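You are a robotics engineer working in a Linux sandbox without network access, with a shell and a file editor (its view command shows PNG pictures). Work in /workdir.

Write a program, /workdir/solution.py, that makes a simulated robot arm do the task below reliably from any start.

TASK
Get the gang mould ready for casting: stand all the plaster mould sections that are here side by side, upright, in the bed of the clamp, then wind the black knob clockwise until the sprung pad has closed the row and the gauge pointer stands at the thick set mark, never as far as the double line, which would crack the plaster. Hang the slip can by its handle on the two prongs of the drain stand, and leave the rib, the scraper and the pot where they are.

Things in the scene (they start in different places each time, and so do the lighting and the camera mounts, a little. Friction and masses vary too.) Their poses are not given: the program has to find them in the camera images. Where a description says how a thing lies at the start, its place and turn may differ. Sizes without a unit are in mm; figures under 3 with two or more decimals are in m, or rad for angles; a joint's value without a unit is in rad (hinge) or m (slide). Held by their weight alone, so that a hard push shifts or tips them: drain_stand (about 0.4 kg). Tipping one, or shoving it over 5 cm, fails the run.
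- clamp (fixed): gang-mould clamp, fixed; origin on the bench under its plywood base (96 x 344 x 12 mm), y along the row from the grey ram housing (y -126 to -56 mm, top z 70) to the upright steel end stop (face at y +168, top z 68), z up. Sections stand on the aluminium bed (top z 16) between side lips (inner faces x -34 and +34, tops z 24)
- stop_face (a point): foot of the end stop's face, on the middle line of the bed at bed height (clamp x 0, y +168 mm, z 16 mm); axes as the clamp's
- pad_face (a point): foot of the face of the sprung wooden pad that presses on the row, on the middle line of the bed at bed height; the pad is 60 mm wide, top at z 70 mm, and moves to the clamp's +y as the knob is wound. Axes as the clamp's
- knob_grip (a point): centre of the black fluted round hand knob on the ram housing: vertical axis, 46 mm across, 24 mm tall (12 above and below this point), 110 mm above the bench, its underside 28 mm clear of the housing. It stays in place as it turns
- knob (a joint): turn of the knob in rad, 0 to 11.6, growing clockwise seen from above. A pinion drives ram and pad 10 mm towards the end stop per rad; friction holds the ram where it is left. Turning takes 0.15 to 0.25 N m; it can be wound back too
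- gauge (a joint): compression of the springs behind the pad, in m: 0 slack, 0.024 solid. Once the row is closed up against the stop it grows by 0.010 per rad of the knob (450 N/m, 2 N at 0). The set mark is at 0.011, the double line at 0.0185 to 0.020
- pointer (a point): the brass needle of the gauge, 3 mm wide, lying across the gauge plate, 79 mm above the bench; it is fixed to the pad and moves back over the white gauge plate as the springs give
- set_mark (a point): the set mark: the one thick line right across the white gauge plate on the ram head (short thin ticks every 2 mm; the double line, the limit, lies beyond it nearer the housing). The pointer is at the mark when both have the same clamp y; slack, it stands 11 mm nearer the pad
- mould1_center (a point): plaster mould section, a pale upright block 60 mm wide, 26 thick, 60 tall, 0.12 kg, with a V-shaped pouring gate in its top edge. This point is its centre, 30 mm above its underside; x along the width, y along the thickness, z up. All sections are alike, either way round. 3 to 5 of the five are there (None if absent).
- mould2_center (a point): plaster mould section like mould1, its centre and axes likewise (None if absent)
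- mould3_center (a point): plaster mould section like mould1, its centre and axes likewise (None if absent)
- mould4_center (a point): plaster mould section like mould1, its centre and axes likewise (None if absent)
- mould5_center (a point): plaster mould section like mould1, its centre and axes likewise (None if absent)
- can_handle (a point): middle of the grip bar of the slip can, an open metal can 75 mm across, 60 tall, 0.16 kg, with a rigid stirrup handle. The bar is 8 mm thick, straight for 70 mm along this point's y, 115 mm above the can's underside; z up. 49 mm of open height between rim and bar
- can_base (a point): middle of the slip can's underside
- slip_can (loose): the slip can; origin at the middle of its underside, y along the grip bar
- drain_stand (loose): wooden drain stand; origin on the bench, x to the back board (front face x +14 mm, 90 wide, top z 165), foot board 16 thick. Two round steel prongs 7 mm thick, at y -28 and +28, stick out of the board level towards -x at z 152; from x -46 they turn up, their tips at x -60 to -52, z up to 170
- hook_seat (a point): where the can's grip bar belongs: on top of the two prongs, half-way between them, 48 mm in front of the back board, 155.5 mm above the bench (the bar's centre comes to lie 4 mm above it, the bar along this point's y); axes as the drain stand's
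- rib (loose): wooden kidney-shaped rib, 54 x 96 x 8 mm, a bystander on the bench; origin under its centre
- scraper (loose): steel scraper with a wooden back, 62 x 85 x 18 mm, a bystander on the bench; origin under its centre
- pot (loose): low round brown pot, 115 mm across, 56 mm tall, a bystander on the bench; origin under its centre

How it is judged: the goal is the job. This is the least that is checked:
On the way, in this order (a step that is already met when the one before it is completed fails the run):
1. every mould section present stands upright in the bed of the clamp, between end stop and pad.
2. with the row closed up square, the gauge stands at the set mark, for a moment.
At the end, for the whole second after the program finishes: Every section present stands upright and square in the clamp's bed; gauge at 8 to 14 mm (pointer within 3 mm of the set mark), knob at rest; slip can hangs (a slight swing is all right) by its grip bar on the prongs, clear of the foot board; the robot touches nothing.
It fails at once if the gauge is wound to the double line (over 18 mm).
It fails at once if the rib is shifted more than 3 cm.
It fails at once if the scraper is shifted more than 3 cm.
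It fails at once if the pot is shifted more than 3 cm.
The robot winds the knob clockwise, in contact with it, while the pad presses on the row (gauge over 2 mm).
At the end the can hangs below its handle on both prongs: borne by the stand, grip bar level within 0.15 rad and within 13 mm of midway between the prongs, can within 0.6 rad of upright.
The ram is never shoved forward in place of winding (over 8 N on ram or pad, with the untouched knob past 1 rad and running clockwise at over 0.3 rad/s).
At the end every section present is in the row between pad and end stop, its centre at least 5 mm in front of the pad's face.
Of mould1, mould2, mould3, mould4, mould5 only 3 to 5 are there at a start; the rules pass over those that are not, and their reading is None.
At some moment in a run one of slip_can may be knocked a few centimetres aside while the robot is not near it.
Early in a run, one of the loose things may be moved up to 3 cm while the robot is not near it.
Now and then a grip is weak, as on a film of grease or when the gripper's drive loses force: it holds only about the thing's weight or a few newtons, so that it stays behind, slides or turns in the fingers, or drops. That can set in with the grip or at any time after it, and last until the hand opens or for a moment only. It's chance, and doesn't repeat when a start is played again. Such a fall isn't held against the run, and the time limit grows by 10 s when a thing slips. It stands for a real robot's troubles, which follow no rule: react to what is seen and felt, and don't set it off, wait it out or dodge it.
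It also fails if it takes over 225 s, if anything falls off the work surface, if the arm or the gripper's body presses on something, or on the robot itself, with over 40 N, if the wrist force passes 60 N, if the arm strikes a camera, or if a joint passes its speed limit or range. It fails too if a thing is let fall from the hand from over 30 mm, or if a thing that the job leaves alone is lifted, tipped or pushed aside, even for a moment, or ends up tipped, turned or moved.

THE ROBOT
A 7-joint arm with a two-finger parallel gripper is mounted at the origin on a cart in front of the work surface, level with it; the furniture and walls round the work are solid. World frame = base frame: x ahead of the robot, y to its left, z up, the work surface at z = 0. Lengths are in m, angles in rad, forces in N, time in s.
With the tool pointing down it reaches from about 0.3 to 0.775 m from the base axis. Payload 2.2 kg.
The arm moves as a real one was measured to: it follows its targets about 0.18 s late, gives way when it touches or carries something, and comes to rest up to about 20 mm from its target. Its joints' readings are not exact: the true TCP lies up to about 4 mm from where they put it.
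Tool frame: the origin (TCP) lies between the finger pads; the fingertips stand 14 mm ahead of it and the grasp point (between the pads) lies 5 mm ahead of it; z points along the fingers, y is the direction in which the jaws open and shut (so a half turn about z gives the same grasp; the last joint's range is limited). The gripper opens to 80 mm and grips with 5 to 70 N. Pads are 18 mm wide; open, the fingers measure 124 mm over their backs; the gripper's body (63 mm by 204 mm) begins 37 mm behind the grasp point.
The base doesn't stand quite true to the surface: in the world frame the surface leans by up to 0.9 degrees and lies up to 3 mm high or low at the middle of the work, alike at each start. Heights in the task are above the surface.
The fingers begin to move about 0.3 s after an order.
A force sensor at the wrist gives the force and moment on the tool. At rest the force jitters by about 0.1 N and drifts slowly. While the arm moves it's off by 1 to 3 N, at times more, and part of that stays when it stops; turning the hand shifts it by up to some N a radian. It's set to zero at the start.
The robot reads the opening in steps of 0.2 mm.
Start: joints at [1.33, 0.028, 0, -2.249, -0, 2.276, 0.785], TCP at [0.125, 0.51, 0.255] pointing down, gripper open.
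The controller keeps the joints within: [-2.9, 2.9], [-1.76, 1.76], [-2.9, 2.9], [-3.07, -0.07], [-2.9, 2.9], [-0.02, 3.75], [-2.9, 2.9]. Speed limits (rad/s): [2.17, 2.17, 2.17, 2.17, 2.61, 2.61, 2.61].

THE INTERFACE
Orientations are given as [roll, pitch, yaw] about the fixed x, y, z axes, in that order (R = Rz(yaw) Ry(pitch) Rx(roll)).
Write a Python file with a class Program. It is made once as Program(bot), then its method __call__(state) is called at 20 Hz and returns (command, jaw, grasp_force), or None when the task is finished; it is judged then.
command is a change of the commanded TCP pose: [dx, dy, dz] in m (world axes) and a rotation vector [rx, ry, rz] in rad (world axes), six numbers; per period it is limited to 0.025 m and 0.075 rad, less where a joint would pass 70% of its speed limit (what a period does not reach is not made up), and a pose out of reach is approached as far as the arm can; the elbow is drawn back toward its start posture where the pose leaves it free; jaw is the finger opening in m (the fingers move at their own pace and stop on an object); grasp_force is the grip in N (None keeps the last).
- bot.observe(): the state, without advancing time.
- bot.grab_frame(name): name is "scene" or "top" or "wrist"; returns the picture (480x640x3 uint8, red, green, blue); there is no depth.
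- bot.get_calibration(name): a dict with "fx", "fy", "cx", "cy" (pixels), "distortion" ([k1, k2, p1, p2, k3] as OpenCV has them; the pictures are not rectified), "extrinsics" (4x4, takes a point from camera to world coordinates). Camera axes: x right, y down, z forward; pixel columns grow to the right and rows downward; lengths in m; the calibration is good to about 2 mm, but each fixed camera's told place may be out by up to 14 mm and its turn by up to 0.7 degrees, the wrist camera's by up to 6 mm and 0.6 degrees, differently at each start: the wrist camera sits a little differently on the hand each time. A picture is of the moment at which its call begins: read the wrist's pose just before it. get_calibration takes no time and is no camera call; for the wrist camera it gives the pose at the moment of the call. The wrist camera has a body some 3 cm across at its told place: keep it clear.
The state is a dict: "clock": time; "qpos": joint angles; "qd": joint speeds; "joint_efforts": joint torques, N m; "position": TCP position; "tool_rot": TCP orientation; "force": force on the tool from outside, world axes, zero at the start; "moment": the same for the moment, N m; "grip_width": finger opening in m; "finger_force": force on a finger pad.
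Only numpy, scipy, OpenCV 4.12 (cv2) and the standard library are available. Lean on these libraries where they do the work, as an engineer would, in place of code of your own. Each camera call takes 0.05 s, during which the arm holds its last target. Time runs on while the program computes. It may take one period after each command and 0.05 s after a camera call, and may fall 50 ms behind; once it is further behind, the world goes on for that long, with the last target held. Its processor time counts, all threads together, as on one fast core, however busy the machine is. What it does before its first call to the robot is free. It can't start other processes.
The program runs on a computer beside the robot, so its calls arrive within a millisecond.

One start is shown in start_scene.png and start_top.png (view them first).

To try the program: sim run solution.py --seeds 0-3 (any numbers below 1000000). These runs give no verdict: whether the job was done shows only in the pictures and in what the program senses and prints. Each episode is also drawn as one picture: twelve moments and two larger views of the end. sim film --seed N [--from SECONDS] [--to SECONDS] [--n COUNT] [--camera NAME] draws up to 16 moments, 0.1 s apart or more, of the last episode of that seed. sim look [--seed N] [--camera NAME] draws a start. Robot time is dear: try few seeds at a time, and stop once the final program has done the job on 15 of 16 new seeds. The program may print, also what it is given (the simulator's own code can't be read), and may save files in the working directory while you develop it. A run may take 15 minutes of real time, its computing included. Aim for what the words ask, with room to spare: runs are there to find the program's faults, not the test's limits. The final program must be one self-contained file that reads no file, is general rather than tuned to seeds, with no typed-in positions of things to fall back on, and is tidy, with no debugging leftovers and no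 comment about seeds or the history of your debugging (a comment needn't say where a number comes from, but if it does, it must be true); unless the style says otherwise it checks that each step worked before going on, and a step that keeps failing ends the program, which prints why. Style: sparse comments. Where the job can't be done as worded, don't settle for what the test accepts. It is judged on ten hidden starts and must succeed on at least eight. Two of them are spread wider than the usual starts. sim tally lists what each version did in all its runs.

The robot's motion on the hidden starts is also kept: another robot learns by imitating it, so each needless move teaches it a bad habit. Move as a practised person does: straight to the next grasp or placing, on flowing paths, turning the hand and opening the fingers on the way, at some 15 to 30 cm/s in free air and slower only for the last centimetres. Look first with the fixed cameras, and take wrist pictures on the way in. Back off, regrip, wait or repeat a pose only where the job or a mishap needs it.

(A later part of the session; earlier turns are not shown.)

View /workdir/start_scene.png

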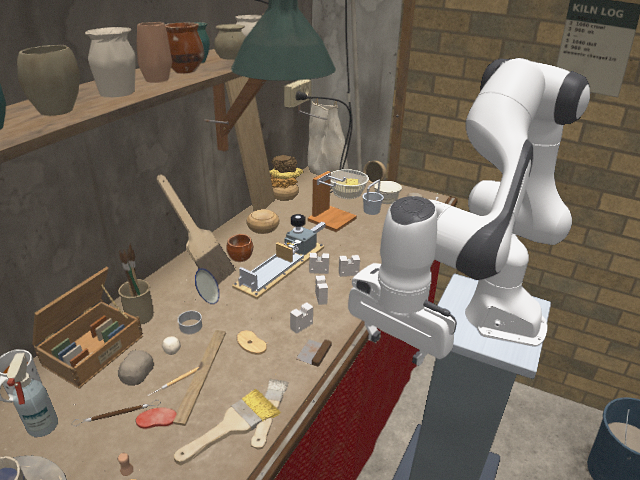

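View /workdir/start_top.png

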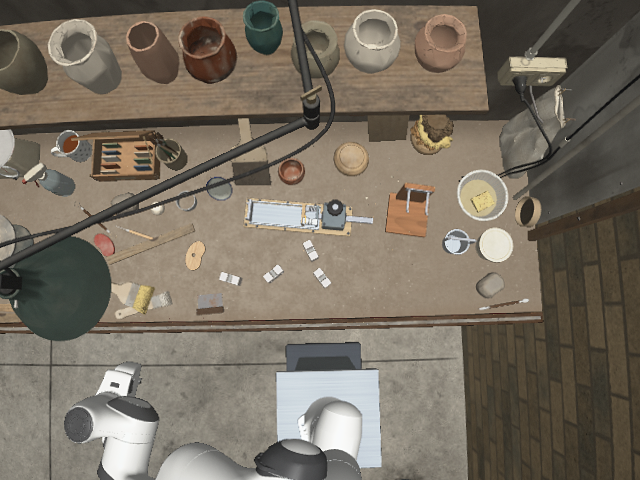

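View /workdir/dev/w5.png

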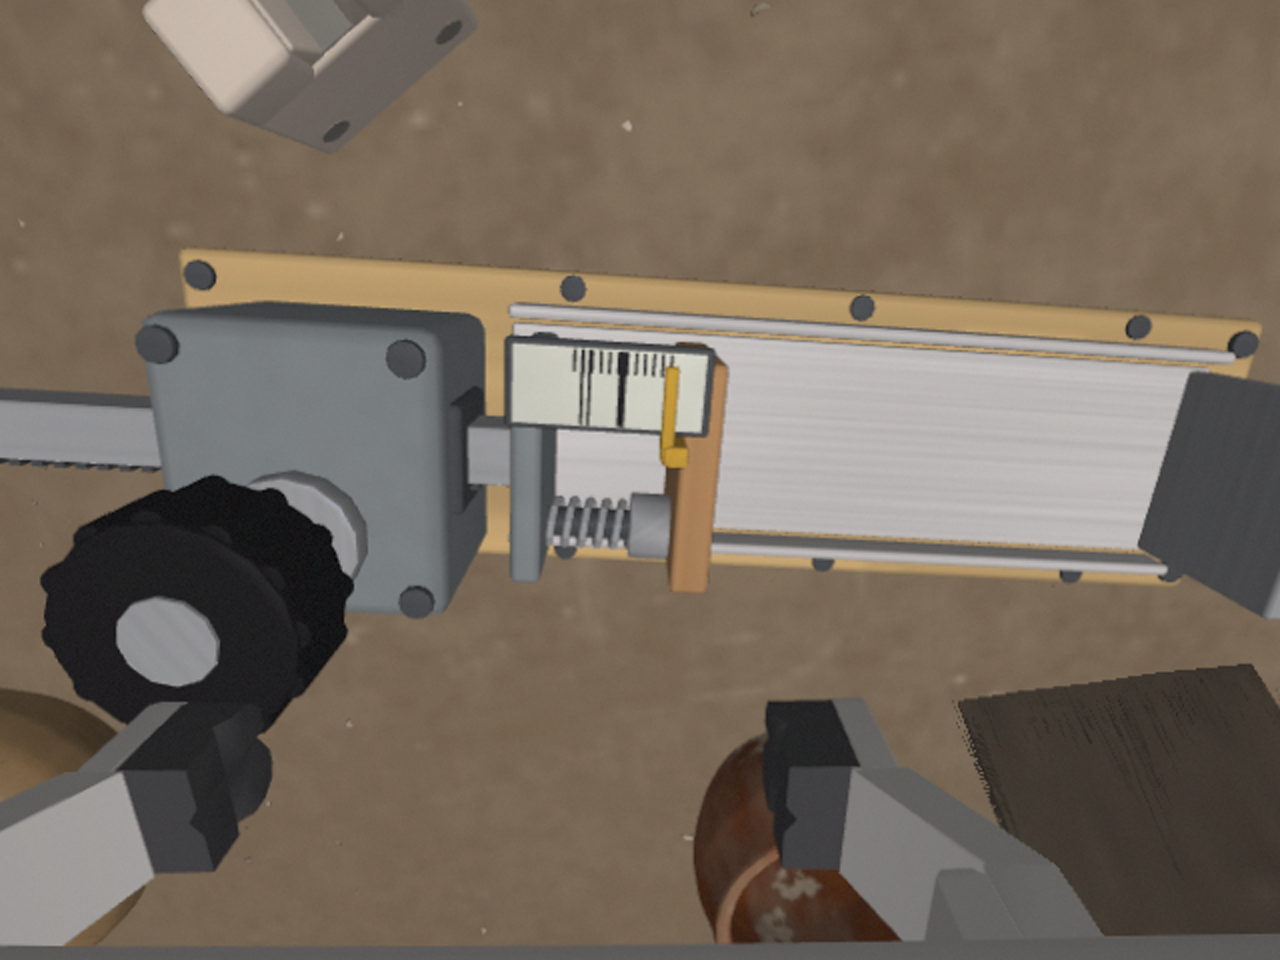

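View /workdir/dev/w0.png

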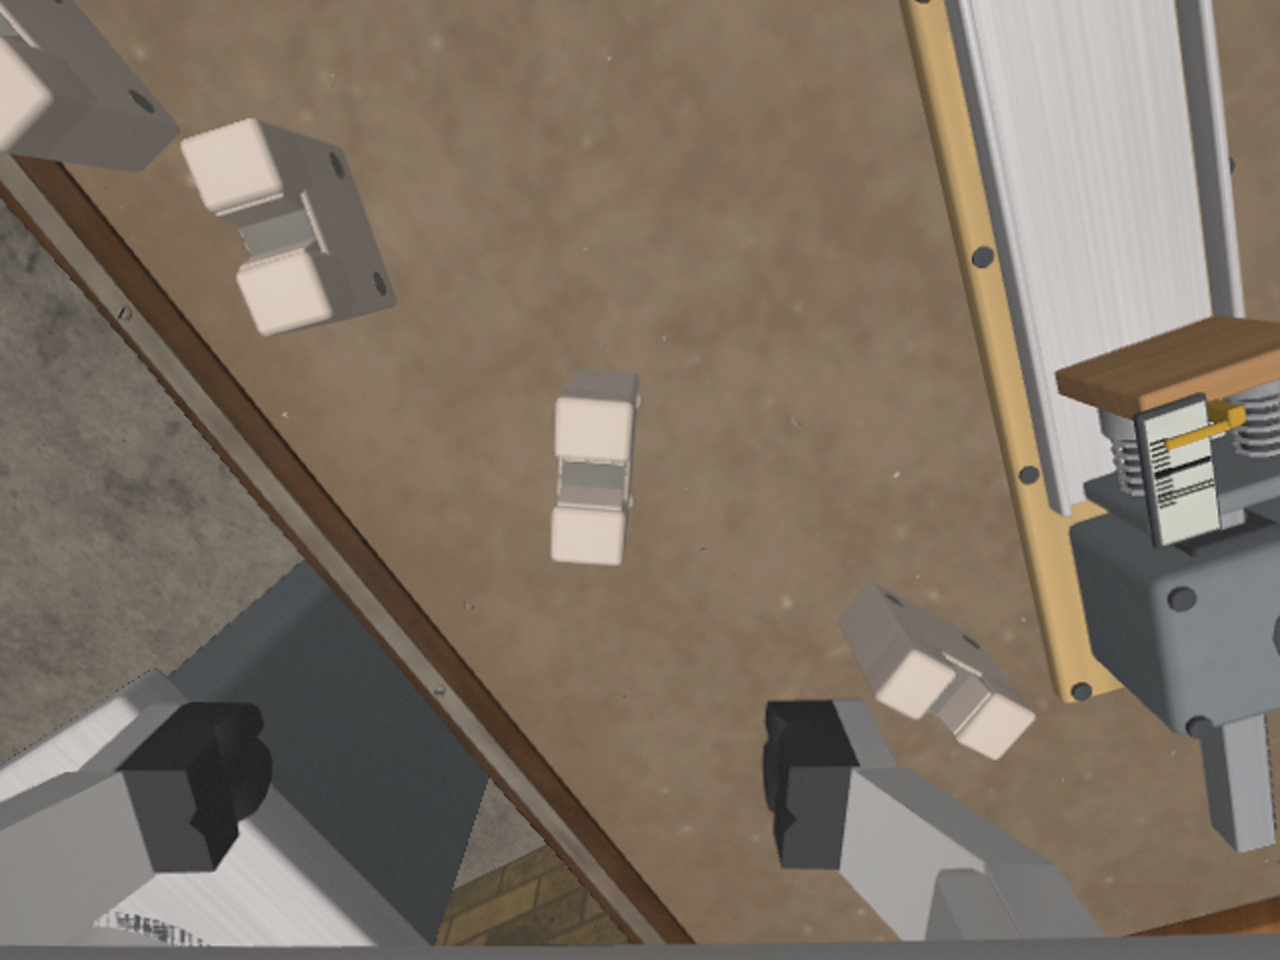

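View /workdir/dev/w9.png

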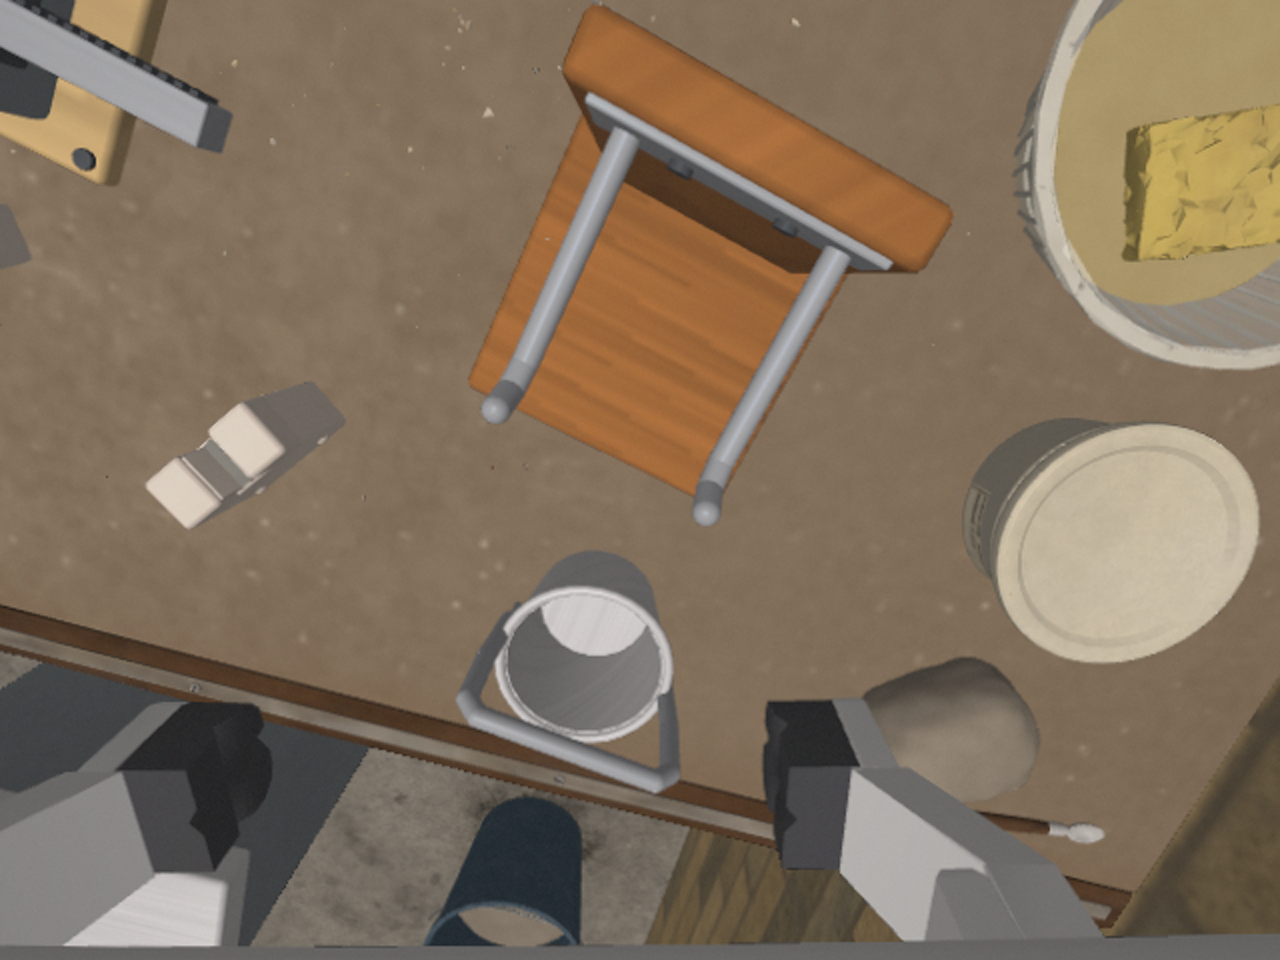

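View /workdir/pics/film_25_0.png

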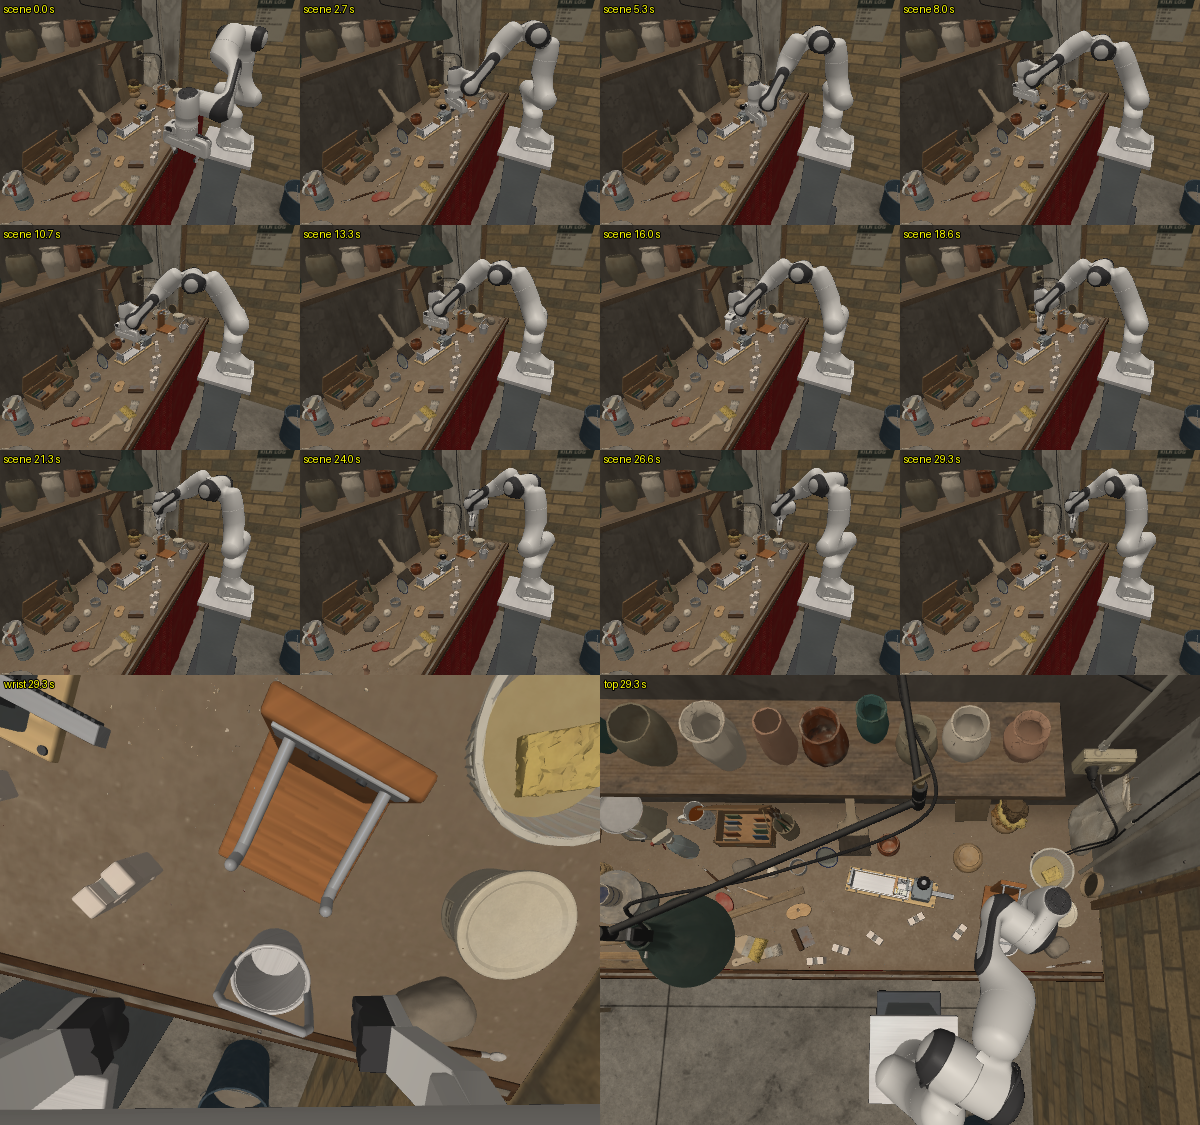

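```bash
cd /workdir; cat > dev/kin.py <<'E'
import numpy as np
from scipy.spatial.transform import Rotation as R
DH=[(0,.333,0),(0,0,-np.pi/2),(0,.316,np.pi/2),(.0825,0,np.pi/2),(-.0825,.384,-np.pi/2),(0,0,np.pi/2),(.088,0,np.pi/2)]
def fk(q):
    T=np.eye(4);ax=[];o=[]
    for (a,d,al),t in zip(DH,q):
        c,s,ca,sa=np.cos(t),np.sin(t),np.cos(al),np.sin(al)
        T=T@np.array([[c,-s,0,a],[s*ca,c*ca,-sa,-sa*d],[s*sa,c*sa,ca,ca*d],[0,0,0,1]])
        ax.append(T[:3,2]);o.append(T[:3,3])
    E=np.eye(4);E[2,3]=.107+.1034;E[:3,:3]=R.from_euler('z',-np.pi/4).as_matrix()
    T=T@E
    ax=np.array(ax);o=np.array(o)
    return T,np.vstack([np.cross(ax,T[:3,3]-o).T,ax.T])
E
cat > dev/a2.py <<'E'
import pickle,numpy as np,cv2,sys
sys.path.insert(0,'dev');from kin import *
np.set_printoptions(precision=4,suppress=True,linewidth=220)
log,pics=pickle.load(open('data/p1.pkl','rb'))
for i,(st,c) in enumerate(log[:330]):
    T,J=fk(st['qpos'])
    if i%100==0: print('fk',T[:3,3]-st['position'],R.from_matrix(T[:3,:3]).as_euler('xyz')-st['tool_rot'])
    Rc=R.from_euler('xyz',[np.pi,0,c[3]])
    e=np.r_[c[:3]-st['position'],(Rc*R.from_euler('xyz',st['tool_rot']).inv()).as_rotvec()]
    if i%4==0:print(round(st['clock'],2),(np.linalg.pinv(J)@e*1000).round(1),st['qd'].round(3),st['qpos'].round(3),st['joint_efforts'].round(1))
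E
python3 dev/a2.py
```

```text
fk [-0.     -0.     -0.0048] [ 0. -0.  0.]
0.0 [ 0.2 -5.   0.2  0.9 -0.  -0.8  0.4] [-0.002 -0.001 -0.002 -0.     0.001  0.004  0.   ] [ 1.33   0.032  0.    -2.249 -0.     2.277  0.785] [  0.4 -29.9   0.4  21.5   0.5   2.5   0. ]
0.2 [ -3.  -10.8  -2.9  -7.9   0.1   2.1  -3.1] [ 0.001 -0.    -0.001 -0.001  0.     0.001  0.002] [ 1.33   0.032  0.    -2.249 -0.     2.277  0.785] [  0.3 -29.9   0.3  21.4   0.5   2.4   0. ]
0.4 [-15.4 -34.8 -14.8 -42.6   0.4  14.2 -17.9] [ 0.002 -0.    -0.038 -0.024 -0.     0.     0.001] [ 1.33   0.032 -0.002 -2.251 -0.     2.277  0.785] [ -1.  -30.5  -0.7  20.8   0.4   2.5  -0.1]
0.6 [-33.1 -79.9 -31.7 -98.3  -0.7  33.3 -47.7] [-0.083 -0.03  -0.085 -0.134 -0.001  0.068 -0.01 ] [ 1.324  0.031 -0.015 -2.265  0.     2.281  0.785] [ -1.7 -32.3  -1.2  20.5   0.2   2.6  -0.5]
0.8 [ -50.2 -118.3  -49.6 -143.4   -7.5   45.7  -72.9] [-0.195 -0.187 -0.167 -0.316 -0.002  0.11  -0.201] [ 1.296  0.01  -0.04  -2.31   0.     2.3    0.763] [ -1.9 -31.7  -1.4  20.4  -0.    2.6  -0.5]
1.0 [ -65.8 -128.3  -67.6 -156.8  -24.1   51.3  -86.8] [-0.3   -0.283 -0.247 -0.415 -0.047  0.13  -0.311] [ 1.247 -0.039 -0.081 -2.386 -0.002  2.324  0.71 ] [ -1.7 -29.2  -1.1  20.1  -0.4   2.6  -0.5]
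1.2 [ -80.  -112.   -83.5 -136.4  -37.5   48.8 -100.1] [-0.404 -0.262 -0.32  -0.4   -0.118  0.145 -0.398] [ 1.177 -0.096 -0.139 -2.469 -0.019  2.352  0.639] [ -1.4 -26.4  -0.6  19.9  -0.4   2.6  -0.5]
1.4 [ -87.   -75.   -92.2  -91.   -43.    40.8 -109.5] [-0.474 -0.151 -0.357 -0.277 -0.132  0.145 -0.475] [ 1.089 -0.138 -0.207 -2.538 -0.045  2.381  0.551] [ -1.  -24.3   0.1  19.8  -0.4   2.6  -0.5]
1.6 [ -79.9  -30.   -89.   -38.3  -34.4   31.1 -110.8] [-0.474  0.005 -0.341 -0.1   -0.07   0.129 -0.516] [ 0.993 -0.153 -0.278 -2.576 -0.066  2.409  0.451] [ -0.5 -23.    0.9  19.6  -0.4   2.6  -0.5]
1.8 [ -59.9   18.5  -74.1    8.3  -16.8   24.  -101. ] [-0.413  0.019 -0.27   0.002  0.003  0.079 -0.482] [ 0.904 -0.152 -0.341 -2.586 -0.072  2.429  0.35 ] [ -0.2 -20.5   1.5  19.5  -0.3   2.7  -0.5]
2.0 [-33.9  51.5 -52.3  44.    8.   10.4 -84.2] [-0.337  0.109 -0.15   0.024 -0.001  0.112 -0.357] [ 0.829 -0.14  -0.384 -2.585 -0.072  2.45   0.265] [  0.1 -20.2   1.8  21.2   0.5   2.7  -0.5]
2.2 [-13.1  48.  -29.1  49.5  28.1  -0.5 -64.2] [-0.248  0.163 -0.018  0.114  0.018  0.034 -0.211] [ 0.77  -0.11  -0.401 -2.569 -0.072  2.464  0.208] [  0.1 -21.4   1.6  21.    1.3   2.7  -0.5]
2.4 [ -1.5  26.5 -10.3  33.7  26.6  -4.2 -41.3] [-0.118  0.109  0.003  0.085  0.045  0.006 -0.113] [ 0.734 -0.081 -0.401 -2.547 -0.062  2.468  0.175] [ -0.3 -22.6   2.3  20.8   1.2   2.7  -0.5]
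2.6 [  2.8  13.5  -2.9  23.5  22.9  -4.8 -31.1] [-0.121  0.029  0.117  0.019  0.016 -0.    -0.013] [ 0.709 -0.068 -0.388 -2.537 -0.056  2.468  0.163] [ -0.5 -23.    2.   20.8   1.2   2.7  -0.5]
2.8 [  1.6  12.1  -3.9  22.1  22.6  -4.8 -32.4] [-0.118  0.002  0.131  0.001  0.01  -0.     0.   ] [ 0.686 -0.066 -0.363 -2.536 -0.053  2.468  0.163] [ -0.9 -23.1   1.5  20.9   1.2   2.6  -0.5]
3.0 [  1.2  12.6  -4.4  22.1  22.8  -4.7 -33.6] [-0.119  0.003  0.117  0.002  0.011  0.001 -0.008] [ 0.662 -0.066 -0.338 -2.536 -0.051  2.468  0.163] [ -0.8 -23.2   1.5  20.8   1.2   2.6  -0.5]
3.2 [  1.3  12.8  -4.2  22.1  22.9  -4.7 -33.4] [-0.108 -0.001  0.109  0.     0.011 -0.001 -0.008] [ 0.64  -0.066 -0.315 -2.536 -0.049  2.468  0.161] [ -0.8 -23.4   1.5  20.8   1.2   2.6  -0.5]
3.4 [  1.2  12.7  -4.1  22.1  22.9  -4.6 -33.5] [-0.1    0.001  0.103 -0.002  0.01   0.    -0.006] [ 0.619 -0.065 -0.294 -2.536 -0.048  2.468  0.16 ] [ -0.8 -23.6   1.5  20.8   1.2   2.6  -0.5]
3.65 [  1.4  18.   -4.4  20.6  24.9   2.3 -35. ] [-0.064  0.003  0.064  0.     0.007  0.001 -0.005] [ 0.596 -0.065 -0.271 -2.536 -0.046  2.468  0.158] [ -0.8 -23.7   1.4  20.8   1.2   2.7  -0.5]
3.85 [  2.7  58.   -5.5   9.   37.3  52.4 -44. ] [-0.08   0.06   0.083  0.003  0.039  0.071 -0.028] [ 0.581 -0.061 -0.256 -2.536 -0.042  2.471  0.156] [ -0.8 -22.8   1.4  19.7   1.3   2.7  -0.5]
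4.05 [  2.2 102.8  -3.1  -6.   52.1 106.5 -54.3] [-0.077  0.289  0.082 -0.004  0.122  0.304 -0.089] [ 0.565 -0.029 -0.24  -2.536 -0.026  2.508  0.145] [ -0.7 -22.6   1.3  17.4   1.2   2.6  -0.5]
4.25 [ -4.4  99.9   6.2  -1.1  58.   97.7 -58.6] [-0.079  0.461  0.109 -0.027  0.171  0.461 -0.116] [ 0.55   0.049 -0.221 -2.541  0.004  2.59   0.123] [ -0.8 -25.7   0.8  17.1   1.2   2.7  -0.5]
4.45 [-12.4  40.5  12.    6.7  42.4  37.9 -48.7] [-0.083  0.363  0.11  -0.001  0.099  0.321 -0.067] [ 0.533  0.137 -0.199 -2.542  0.034  2.671  0.103] [ -0.9 -29.5   0.3  17.2   1.1   2.7  -0.5]
4.65 [-14.   -3.9  10.6   7.3  29.3   0.1 -40.4] [-0.069  0.076  0.07  -0.001 -0.001  0.064 -0.002] [ 0.518  0.181 -0.181 -2.542  0.042  2.709  0.098] [ -0.8 -30.4   0.2  17.2   1.1   2.7  -0.5]
4.85 [-12.7  -6.8   9.3   7.3  24.8  -2.7 -37.2] [-0.06  -0.002  0.054  0.002  0.002  0.001  0.002] [ 0.505  0.184 -0.169 -2.542  0.042  2.712  0.098] [ -0.8 -29.8   0.3  16.9   0.9   2.7  -0.5]
fk [-0.     -0.0001 -0.0048] [0. 0. 0.]
5.05 [-11.4  -7.1   8.    7.2  20.9  -3.2 -34.3] [-0.052  0.002  0.051 -0.     0.001  0.001  0.002] [ 0.494  0.184 -0.158 -2.542  0.042  2.712  0.098] [ -0.8 -29.9   0.4  16.9   0.7   2.7  -0.5]
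5.25 [-10.3  -7.3   6.7   7.2  17.3  -3.4 -31.7] [-0.051 -0.001  0.049 -0.    -0.002  0.002  0.001] [ 0.484  0.184 -0.148 -2.542  0.042  2.713  0.098] [ -0.8 -29.9   0.4  16.9   0.5   2.7  -0.4]
5.45 [ -9.3  -7.6   5.5   7.2  13.9  -3.7 -29.2] [-0.047  0.     0.044 -0.    -0.    -0.    -0.001] [ 0.475  0.184 -0.139 -2.542  0.042  2.713  0.098] [ -0.8 -30.    0.5  16.9   0.4   2.7  -0.4]
5.7 [ -9.6  -7.    4.1  12.5  10.   -8.4 -31.2] [-0.031  0.001  0.031  0.     0.001 -0.001  0.001] [ 0.464  0.184 -0.129 -2.542  0.042  2.713  0.098] [ -0.8 -30.    0.5  16.9   0.2   2.7  -0.4]
5.9 [-21.5   0.4   2.6  59.8   5.6 -49.8 -70.1] [-0.052 -0.001  0.041  0.039 -0.001 -0.001 -0.052] [ 0.457  0.184 -0.122 -2.541  0.042  2.713  0.096] [ -1.1 -30.4   0.3  18.    0.    2.4  -0.6]
6.1 [ -40.1   22.5    1.4  146.5    3.1 -132.2 -130.5] [-0.122  0.001  0.039  0.27   0.002 -0.207 -0.303] [ 0.44   0.184 -0.115 -2.514  0.042  2.704  0.062] [ -1.4 -30.4   0.   19.4  -0.1   1.6  -0.6]
6.3 [ -48.1   66.9    1.9  225.4    3.9 -173.3 -170.2] [-0.193  0.099  0.035  0.638 -0.002 -0.519 -0.532] [ 0.408  0.191 -0.108 -2.423  0.042  2.627 -0.023] [ -1.3 -31.1   0.2  20.5  -0.2   1.7  -0.6]
6.5 [ -45.6  105.2    6.1  261.8    4.4 -174.7 -169.4] [-0.212  0.272  0.05   0.895  0.002 -0.612 -0.617] [ 0.366  0.228 -0.099 -2.266  0.042  2.51  -0.141] [ -0.9 -33.4   0.4  21.2  -0.2   1.7  -0.5]
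6.7 [ -35.8  110.1    8.9  238.2    1.1 -146.5 -131.3] [-0.182  0.373  0.06   0.934  0.002 -0.559 -0.53 ] [ 0.326  0.294 -0.088 -2.079  0.042  2.39  -0.258] [ -0.6 -36.9   0.6  21.8  -0.2   1.6  -0.5]
6.9 [-20.4  77.2   6.9 157.4  -3.5 -96.9 -75.6] [-0.122  0.332  0.053  0.705 -0.001 -0.379 -0.329] [ 0.295  0.368 -0.077 -1.911  0.042  2.294 -0.346] [ -0.4 -40.2   0.7  22.2  -0.3   1.6  -0.5]
7.1 [ -7.6  32.8   2.8  70.3  -6.4 -52.2 -33.8] [-0.051  0.177  0.031  0.31  -0.    -0.142 -0.111] [ 0.278  0.42  -0.068 -1.809  0.042  2.242 -0.389] [ -0.4 -42.5   0.7  22.7  -0.4   1.6  -0.5]
7.3 [ -4.9  13.2   1.   40.2  -7.  -40.2 -23.8] [-0.014  0.041  0.022  0.049 -0.012 -0.013 -0.002] [ 0.273  0.44  -0.063 -1.778  0.04   2.229 -0.398] [ -0.8 -43.4   0.5  23.6  -0.4   1.6  -0.5]
7.5 [ -5.4  10.4   0.4  36.9  -6.4 -39.1 -22.8] [-0.015 -0.001  0.019  0.003 -0.009 -0.003 -0.001] [ 0.271  0.442 -0.059 -1.774  0.038  2.228 -0.398] [ -0.9 -43.3   0.4  23.7  -0.4   1.6  -0.5]
7.7 [ -5.1  10.4   0.2  36.2  -6.4 -38.6 -21.8] [-0.018 -0.001  0.016 -0.001 -0.008 -0.    -0.001] [ 0.268  0.442 -0.056 -1.774  0.036  2.228 -0.398] [ -0.8 -43.3   0.5  23.7  -0.4   1.6  -0.5]
7.9 [ -4.7  10.3   0.1  36.2  -6.5 -38.6 -20.8] [-0.013  0.002  0.016 -0.    -0.006  0.001  0.002] [ 0.265  0.442 -0.053 -1.774  0.035  2.228 -0.398] [ -0.8 -43.3   0.6  23.7  -0.4   1.6  -0.4]
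8.1 [ -4.5  10.4  -0.1  36.   -6.6 -38.3 -19.9] [-0.013 -0.001  0.014  0.002 -0.006 -0.003  0.001] [ 0.262  0.442 -0.05  -1.773  0.034  2.228 -0.398] [ -0.8 -43.3   0.6  23.7  -0.4   1.6  -0.4]
8.35 [ -4.6  25.3   0.3  28.2  -5.6 -15.5 -19.9] [-0.007  0.002  0.01  -0.001 -0.003 -0.001  0.001] [ 0.26   0.442 -0.048 -1.773  0.032  2.228 -0.398] [ -0.9 -42.7   0.7  23.3  -0.4   1.7  -0.4]
8.55 [ -5.1  61.7   1.5   6.5  -3.3  51.3 -21.3] [-0.013  0.108  0.011 -0.    -0.001  0.008  0.   ] [ 0.258  0.451 -0.045 -1.773  0.032  2.228 -0.398] [ -0.9 -40.7   0.7  21.6  -0.4   2.7  -0.4]
8.75 [ -5.7  78.4   3.   -6.9  -1.5  89.6 -22.4] [-0.014  0.323  0.015 -0.006  0.001  0.326 -0.001] [ 0.255  0.495 -0.042 -1.774  0.032  2.264 -0.398] [ -0.8 -41.3   0.7  19.9  -0.4   2.6  -0.4]
8.95 [ -6.4  49.    3.7   1.5  -1.4  54.3 -22.2] [-0.01   0.368  0.014 -0.003 -0.001  0.344 -0.001] [ 0.252  0.568 -0.039 -1.776  0.032  2.336 -0.398] [ -0.8 -46.1   0.7  21.   -0.4   2.7  -0.4]
9.15 [ -6.4   0.4   3.    4.8  -2.8   6.5 -21.3] [-0.005  0.164  0.007  0.     0.002  0.144 -0.001] [ 0.251  0.624 -0.037 -1.776  0.032  2.388 -0.398] [ -0.8 -49.1   0.7  22.1  -0.4   2.8  -0.4]
9.35 [ -6.1 -10.5   2.5   4.5  -3.4  -3.4 -20.7] [-0.006 -0.002  0.006  0.    -0.001  0.011 -0.002] [ 0.25   0.634 -0.036 -1.776  0.032  2.398 -0.398] [ -0.9 -47.7   0.8  21.4  -0.5   2.7  -0.4]
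9.55 [ -5.9 -10.5   2.3   4.6  -3.6  -4.4 -20.2] [-0.007  0.001  0.005 -0.001 -0.006 -0.     0.001] [ 0.249  0.634 -0.034 -1.776  0.031  2.399 -0.398] [ -0.8 -47.8   0.8  21.5  -0.5   2.7  -0.4]
9.75 [ -5.7 -10.5   2.1   4.6  -3.6  -4.4 -19.6] [-0.002 -0.     0.006  0.001 -0.004 -0.001 -0.001] [ 0.247  0.634 -0.033 -1.776  0.03   2.399 -0.398] [ -0.8 -47.8   0.8  21.5  -0.5   2.7  -0.4]
9.95 [ -5.5 -10.5   2.    4.6  -3.6  -4.4 -19.1] [-0.005 -0.001  0.007  0.001 -0.006 -0.001  0.   ] [ 0.246  0.634 -0.032 -1.776  0.029  2.399 -0.398] [ -0.8 -47.8   0.8  21.5  -0.5   2.7  -0.3]
fk [-0.0001 -0.     -0.0048] [ 0. -0.  0.]
10.15 [ -5.5 -10.6   1.9   4.5  -3.6  -4.4 -18.7] [-0.005 -0.002  0.006 -0.001 -0.002  0.001  0.001] [ 0.245  0.634 -0.031 -1.776  0.028  2.399 -0.398] [ -0.8 -47.8   0.8  21.5  -0.5   2.7  -0.3]
10.4 [ -9.9 -17.4   0.9  -2.2  -3.2  -4.5 -24. ] [-0.005 -0.     0.004 -0.002 -0.001 -0.003  0.   ] [ 0.244  0.634 -0.03  -1.776  0.028  2.399 -0.398] [ -1.  -47.9   0.7  21.5  -0.4   2.7  -0.3]
10.6 [-24.8 -41.5  -0.8 -26.3  -1.8  -5.  -44.4] [-0.043 -0.011 -0.001  0.002 -0.008 -0.    -0.007] [ 0.241  0.634 -0.03  -1.776  0.026  2.399 -0.398] [ -1.8 -48.7   0.1  21.2  -0.4   2.7  -0.5]
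10.8 [-39.6 -73.6  -3.1 -62.7  -0.5  -7.5 -65. ] [-0.13  -0.072 -0.001 -0.022  0.001  0.001 -0.127] [ 0.224  0.627 -0.03  -1.776  0.026  2.399 -0.412] [ -2.2 -49.   -0.5  19.9  -0.4   2.2  -0.5]
11.0 [-44.3 -89.8  -4.9 -79.1  -0.2 -14.9 -71.9] [-0.202 -0.181 -0.001 -0.145  0.001  0.001 -0.2  ] [ 0.19   0.601 -0.03  -1.794  0.026  2.399 -0.446] [ -1.5 -48.4  -0.5  20.1  -0.3   1.9  -0.5]
11.2 [-38.3 -81.8  -5.3 -67.   -1.2 -25.9 -65.1] [-0.206 -0.209  0.001 -0.166  0.001 -0.013 -0.212] [ 0.148  0.561 -0.03  -1.827  0.026  2.399 -0.489] [ -0.7 -46.9  -0.3  20.1  -0.1   1.6  -0.5]
11.4 [-24.7 -60.7  -3.5 -45.9  -3.  -27.6 -48.2] [-0.149 -0.164 -0.013 -0.12  -0.001 -0.043 -0.161] [ 0.111  0.523 -0.031 -1.856  0.026  2.391 -0.527] [ -0.4 -45.5  -0.3  20.1  -0.1   1.6  -0.5]
11.6 [-10.5 -39.5  -0.4 -28.1  -4.8 -24.  -29.6] [-0.069 -0.087 -0.002 -0.067 -0.    -0.019 -0.074] [ 0.089  0.497 -0.033 -1.875  0.026  2.384 -0.551] [ -0.  -44.7   0.1  20.1  -0.1   1.6  -0.5]
11.8 [ -5.1 -30.    0.7 -19.3  -5.7 -23.  -22.3] [-0.001 -0.014  0.    -0.02   0.002 -0.002 -0.003] [ 0.083  0.488 -0.033 -1.883  0.026  2.383 -0.558] [ -0.4 -44.8  -0.   20.2  -0.1   1.6  -0.5]
12.0 [ -5.1 -29.5   0.7 -17.4  -5.8 -23.  -22.2] [-0.001  0.003  0.004 -0.004 -0.     0.    -0.001] [ 0.083  0.487 -0.033 -1.885  0.026  2.383 -0.558] [ -0.5 -45.    0.1  20.3  -0.2   1.7  -0.5]
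12.2 [ -5.1 -29.5   0.7 -17.1  -5.8 -22.9 -22.2] [-0.001 -0.    -0.001  0.    -0.    -0.001  0.001] [ 0.083  0.487 -0.033 -1.885  0.026  2.383 -0.558] [ -0.6 -45.    0.2  20.3  -0.2   1.7  -0.5]
12.4 [ -5.1 -29.5   0.7 -17.1  -5.8 -23.  -22.2] [ 0.001 -0.     0.    -0.001  0.001  0.001  0.002] [ 0.083  0.487 -0.033 -1.885  0.026  2.383 -0.558] [ -0.7 -45.    0.3  20.3  -0.3   1.7  -0.5]
12.6 [ -5.1 -29.5   0.7 -17.1  -5.8 -23.  -22.2] [-0.002 -0.001 -0.003  0.    -0.     0.     0.002] [ 0.083  0.487 -0.033 -1.885  0.026  2.383 -0.558] [ -0.8 -45.    0.4  20.3  -0.3   1.7  -0.5]
12.85 [ -6.1 -29.5   1.8 -17.1  -6.4 -23.  -27.8] [ 0.    -0.002 -0.001  0.    -0.    -0.    -0.001] [ 0.083  0.487 -0.033 -1.885  0.026  2.383 -0.558] [ -0.8 -45.    0.5  20.3  -0.3   1.7  -0.5]
13.05 [-15.  -29.7  11.2 -17.1 -12.4 -23.  -77.6] [-0.     0.    -0.001 -0.    -0.006  0.001 -0.101] [ 0.083  0.487 -0.033 -1.885  0.026  2.383 -0.563] [ -0.9 -45.    0.8  20.2  -0.5   1.7  -0.6]
13.25 [ -31.2  -29.9   28.3  -17.1  -22.1  -22.9 -166.1] [-0.066  0.002  0.07   0.001 -0.048 -0.    -0.411] [ 0.077  0.487 -0.026 -1.885  0.021  2.383 -0.611] [ -1.  -45.    1.   20.3  -0.5   1.7  -0.7]
13.45 [ -47.5  -29.8   45.9  -17.   -32.9  -23.1 -257.7] [-0.135  0.002  0.14  -0.001 -0.086 -0.    -0.819] [ 0.057  0.487 -0.005 -1.885  0.007  2.383 -0.733] [ -0.8 -45.    1.5  20.3  -0.5   1.7  -0.7]
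13.65 [ -58.7  -28.6   58.6  -16.2  -41.2  -24.  -322.9] [-0.18   0.003  0.193 -0.002 -0.119 -0.    -1.171] [ 0.025  0.487  0.028 -1.886 -0.014  2.383 -0.934] [ -0.6 -44.9   2.1  20.3  -0.5   1.7  -0.7]
13.85 [ -62.1  -26.5   62.9  -14.8  -44.4  -25.1 -344.2] [-0.196 -0.     0.208 -0.006 -0.132 -0.009 -1.369] [-0.014  0.487  0.069 -1.887 -0.039  2.382 -1.191] [ -0.5 -44.7   2.7  20.3  -0.5   1.7  -0.7]
14.05 [ -56.6  -23.9   57.6  -13.1  -41.8  -24.9 -316. ] [-0.179  0.003  0.19  -0.004 -0.115 -0.009 -1.354] [-0.052  0.487  0.109 -1.888 -0.064  2.381 -1.467] [ -0.5 -44.3   3.3  20.3  -0.5   1.7  -0.6]
14.25 [ -43.8  -22.2   44.3  -11.7  -33.7  -23.7 -245.5] [-0.125 -0.002  0.135 -0.006 -0.087 -0.01  -1.136] [-0.083  0.487  0.142 -1.889 -0.084  2.378 -1.719] [ -0.6 -44.    3.7  20.3  -0.5   1.7  -0.5]
14.45 [ -27.3  -21.9   26.6  -11.   -22.6  -22.1 -152.1] [-0.055 -0.     0.059 -0.003 -0.039 -0.006 -0.772] [-0.101  0.487  0.161 -1.89  -0.097  2.377 -1.912] [ -0.7 -43.9   3.9  20.3  -0.4   1.7  -0.5]
14.65 [-12.7 -22.8  10.5 -11.2 -12.3 -20.8 -67.9] [ 0.    -0.002  0.002  0.001  0.001  0.    -0.371] [-0.105  0.487  0.166 -1.89  -0.1    2.377 -2.027] [ -0.7 -43.9   3.7  20.3  -0.4   1.8  -0.4]
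14.85 [ -5.8 -23.5   3.2 -11.3  -7.5 -20.2 -28.7] [-0.001 -0.001 -0.    -0.    -0.001 -0.    -0.093] [-0.105  0.487  0.166 -1.89  -0.1    2.377 -2.069] [ -0.2 -43.9   3.1  20.3  -0.1   1.8  -0.5]
15.05 [ -4.3 -23.6   1.5 -11.4  -6.5 -20.1 -20.2] [ 0.     0.001 -0.     0.001  0.001  0.001 -0.022] [-0.105  0.487  0.166 -1.89  -0.1    2.377 -2.078] [  0.3 -43.9   2.4  20.3   0.2   1.8  -0.5]
fk [ 0.      0.     -0.0048] [0. 0. 0.]
15.25 [ -4.2 -23.9   2.3 -11.4  -4.1 -19.9 -18.2] [ 0.04   0.002 -0.047 -0.001 -0.002 -0.001 -0.014] [-0.102  0.487  0.162 -1.89  -0.1    2.377 -2.082] [  0.7 -44.1   2.4  20.3   0.5   1.8  -0.5]
15.45 [ -6.4 -24.5   4.6 -11.6   1.2 -19.5 -19.9] [ 0.051 -0.    -0.055  0.001 -0.    -0.001 -0.008] [-0.092  0.487  0.151 -1.89  -0.1    2.377 -2.083] [  0.6 -44.2   2.2  20.4   0.9   1.9  -0.5]
15.65 [ -8.9 -25.1   6.9 -11.8   6.5 -19.  -22.3] [ 0.049 -0.001 -0.052  0.002  0.002 -0.001 -0.007] [-0.082  0.487  0.141 -1.89  -0.1    2.377 -2.085] [  0.5 -44.4   2.   20.5   1.2   1.9  -0.5]
15.9 [-10.  -25.8   7.9 -12.1  10.8 -18.6 -20.6] [ 0.033  0.003 -0.034  0.001  0.017 -0.001 -0.01 ] [-0.07   0.487  0.129 -1.89  -0.097  2.377 -2.087] [  0.5 -44.6   1.9  20.6   1.3   1.9  -0.5]
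16.1 [ -5.2 -27.    1.8 -12.8  14.5 -18.    9.5] [ 0.043  0.002 -0.055 -0.002  0.042 -0.001  0.001] [-0.063  0.487  0.12  -1.89  -0.091  2.377 -2.089] [  0.5 -44.8   1.6  20.7   1.3   2.   -0.3]
16.3 [ 10.1 -29.5 -15.4 -14.8  20.3 -16.5  90.9] [ 0.066 -0.001 -0.097 -0.001  0.107  0.     0.04 ] [-0.052  0.487  0.106 -1.89  -0.076  2.377 -2.088] [  0.2 -44.9   1.2  20.7   1.3   2.    0.6]
16.5 [ 27.1 -32.  -34.  -18.2  28.8 -14.4 183.5] [ 0.103 -0.004 -0.135  0.     0.089  0.002  0.516] [-0.035  0.486  0.083 -1.89  -0.058  2.377 -2.031] [  0.4 -45.    0.9  20.5   1.3   2.    0.7]
16.7 [ 39.1 -34.1 -50.2 -22.5  39.3 -12.4 262.8] [ 0.148 -0.004 -0.187  0.001  0.118  0.     0.88 ] [-0.01   0.485  0.051 -1.89  -0.037  2.377 -1.891] [  0.1 -45.    0.1  20.3   1.3   2.    0.7]
```

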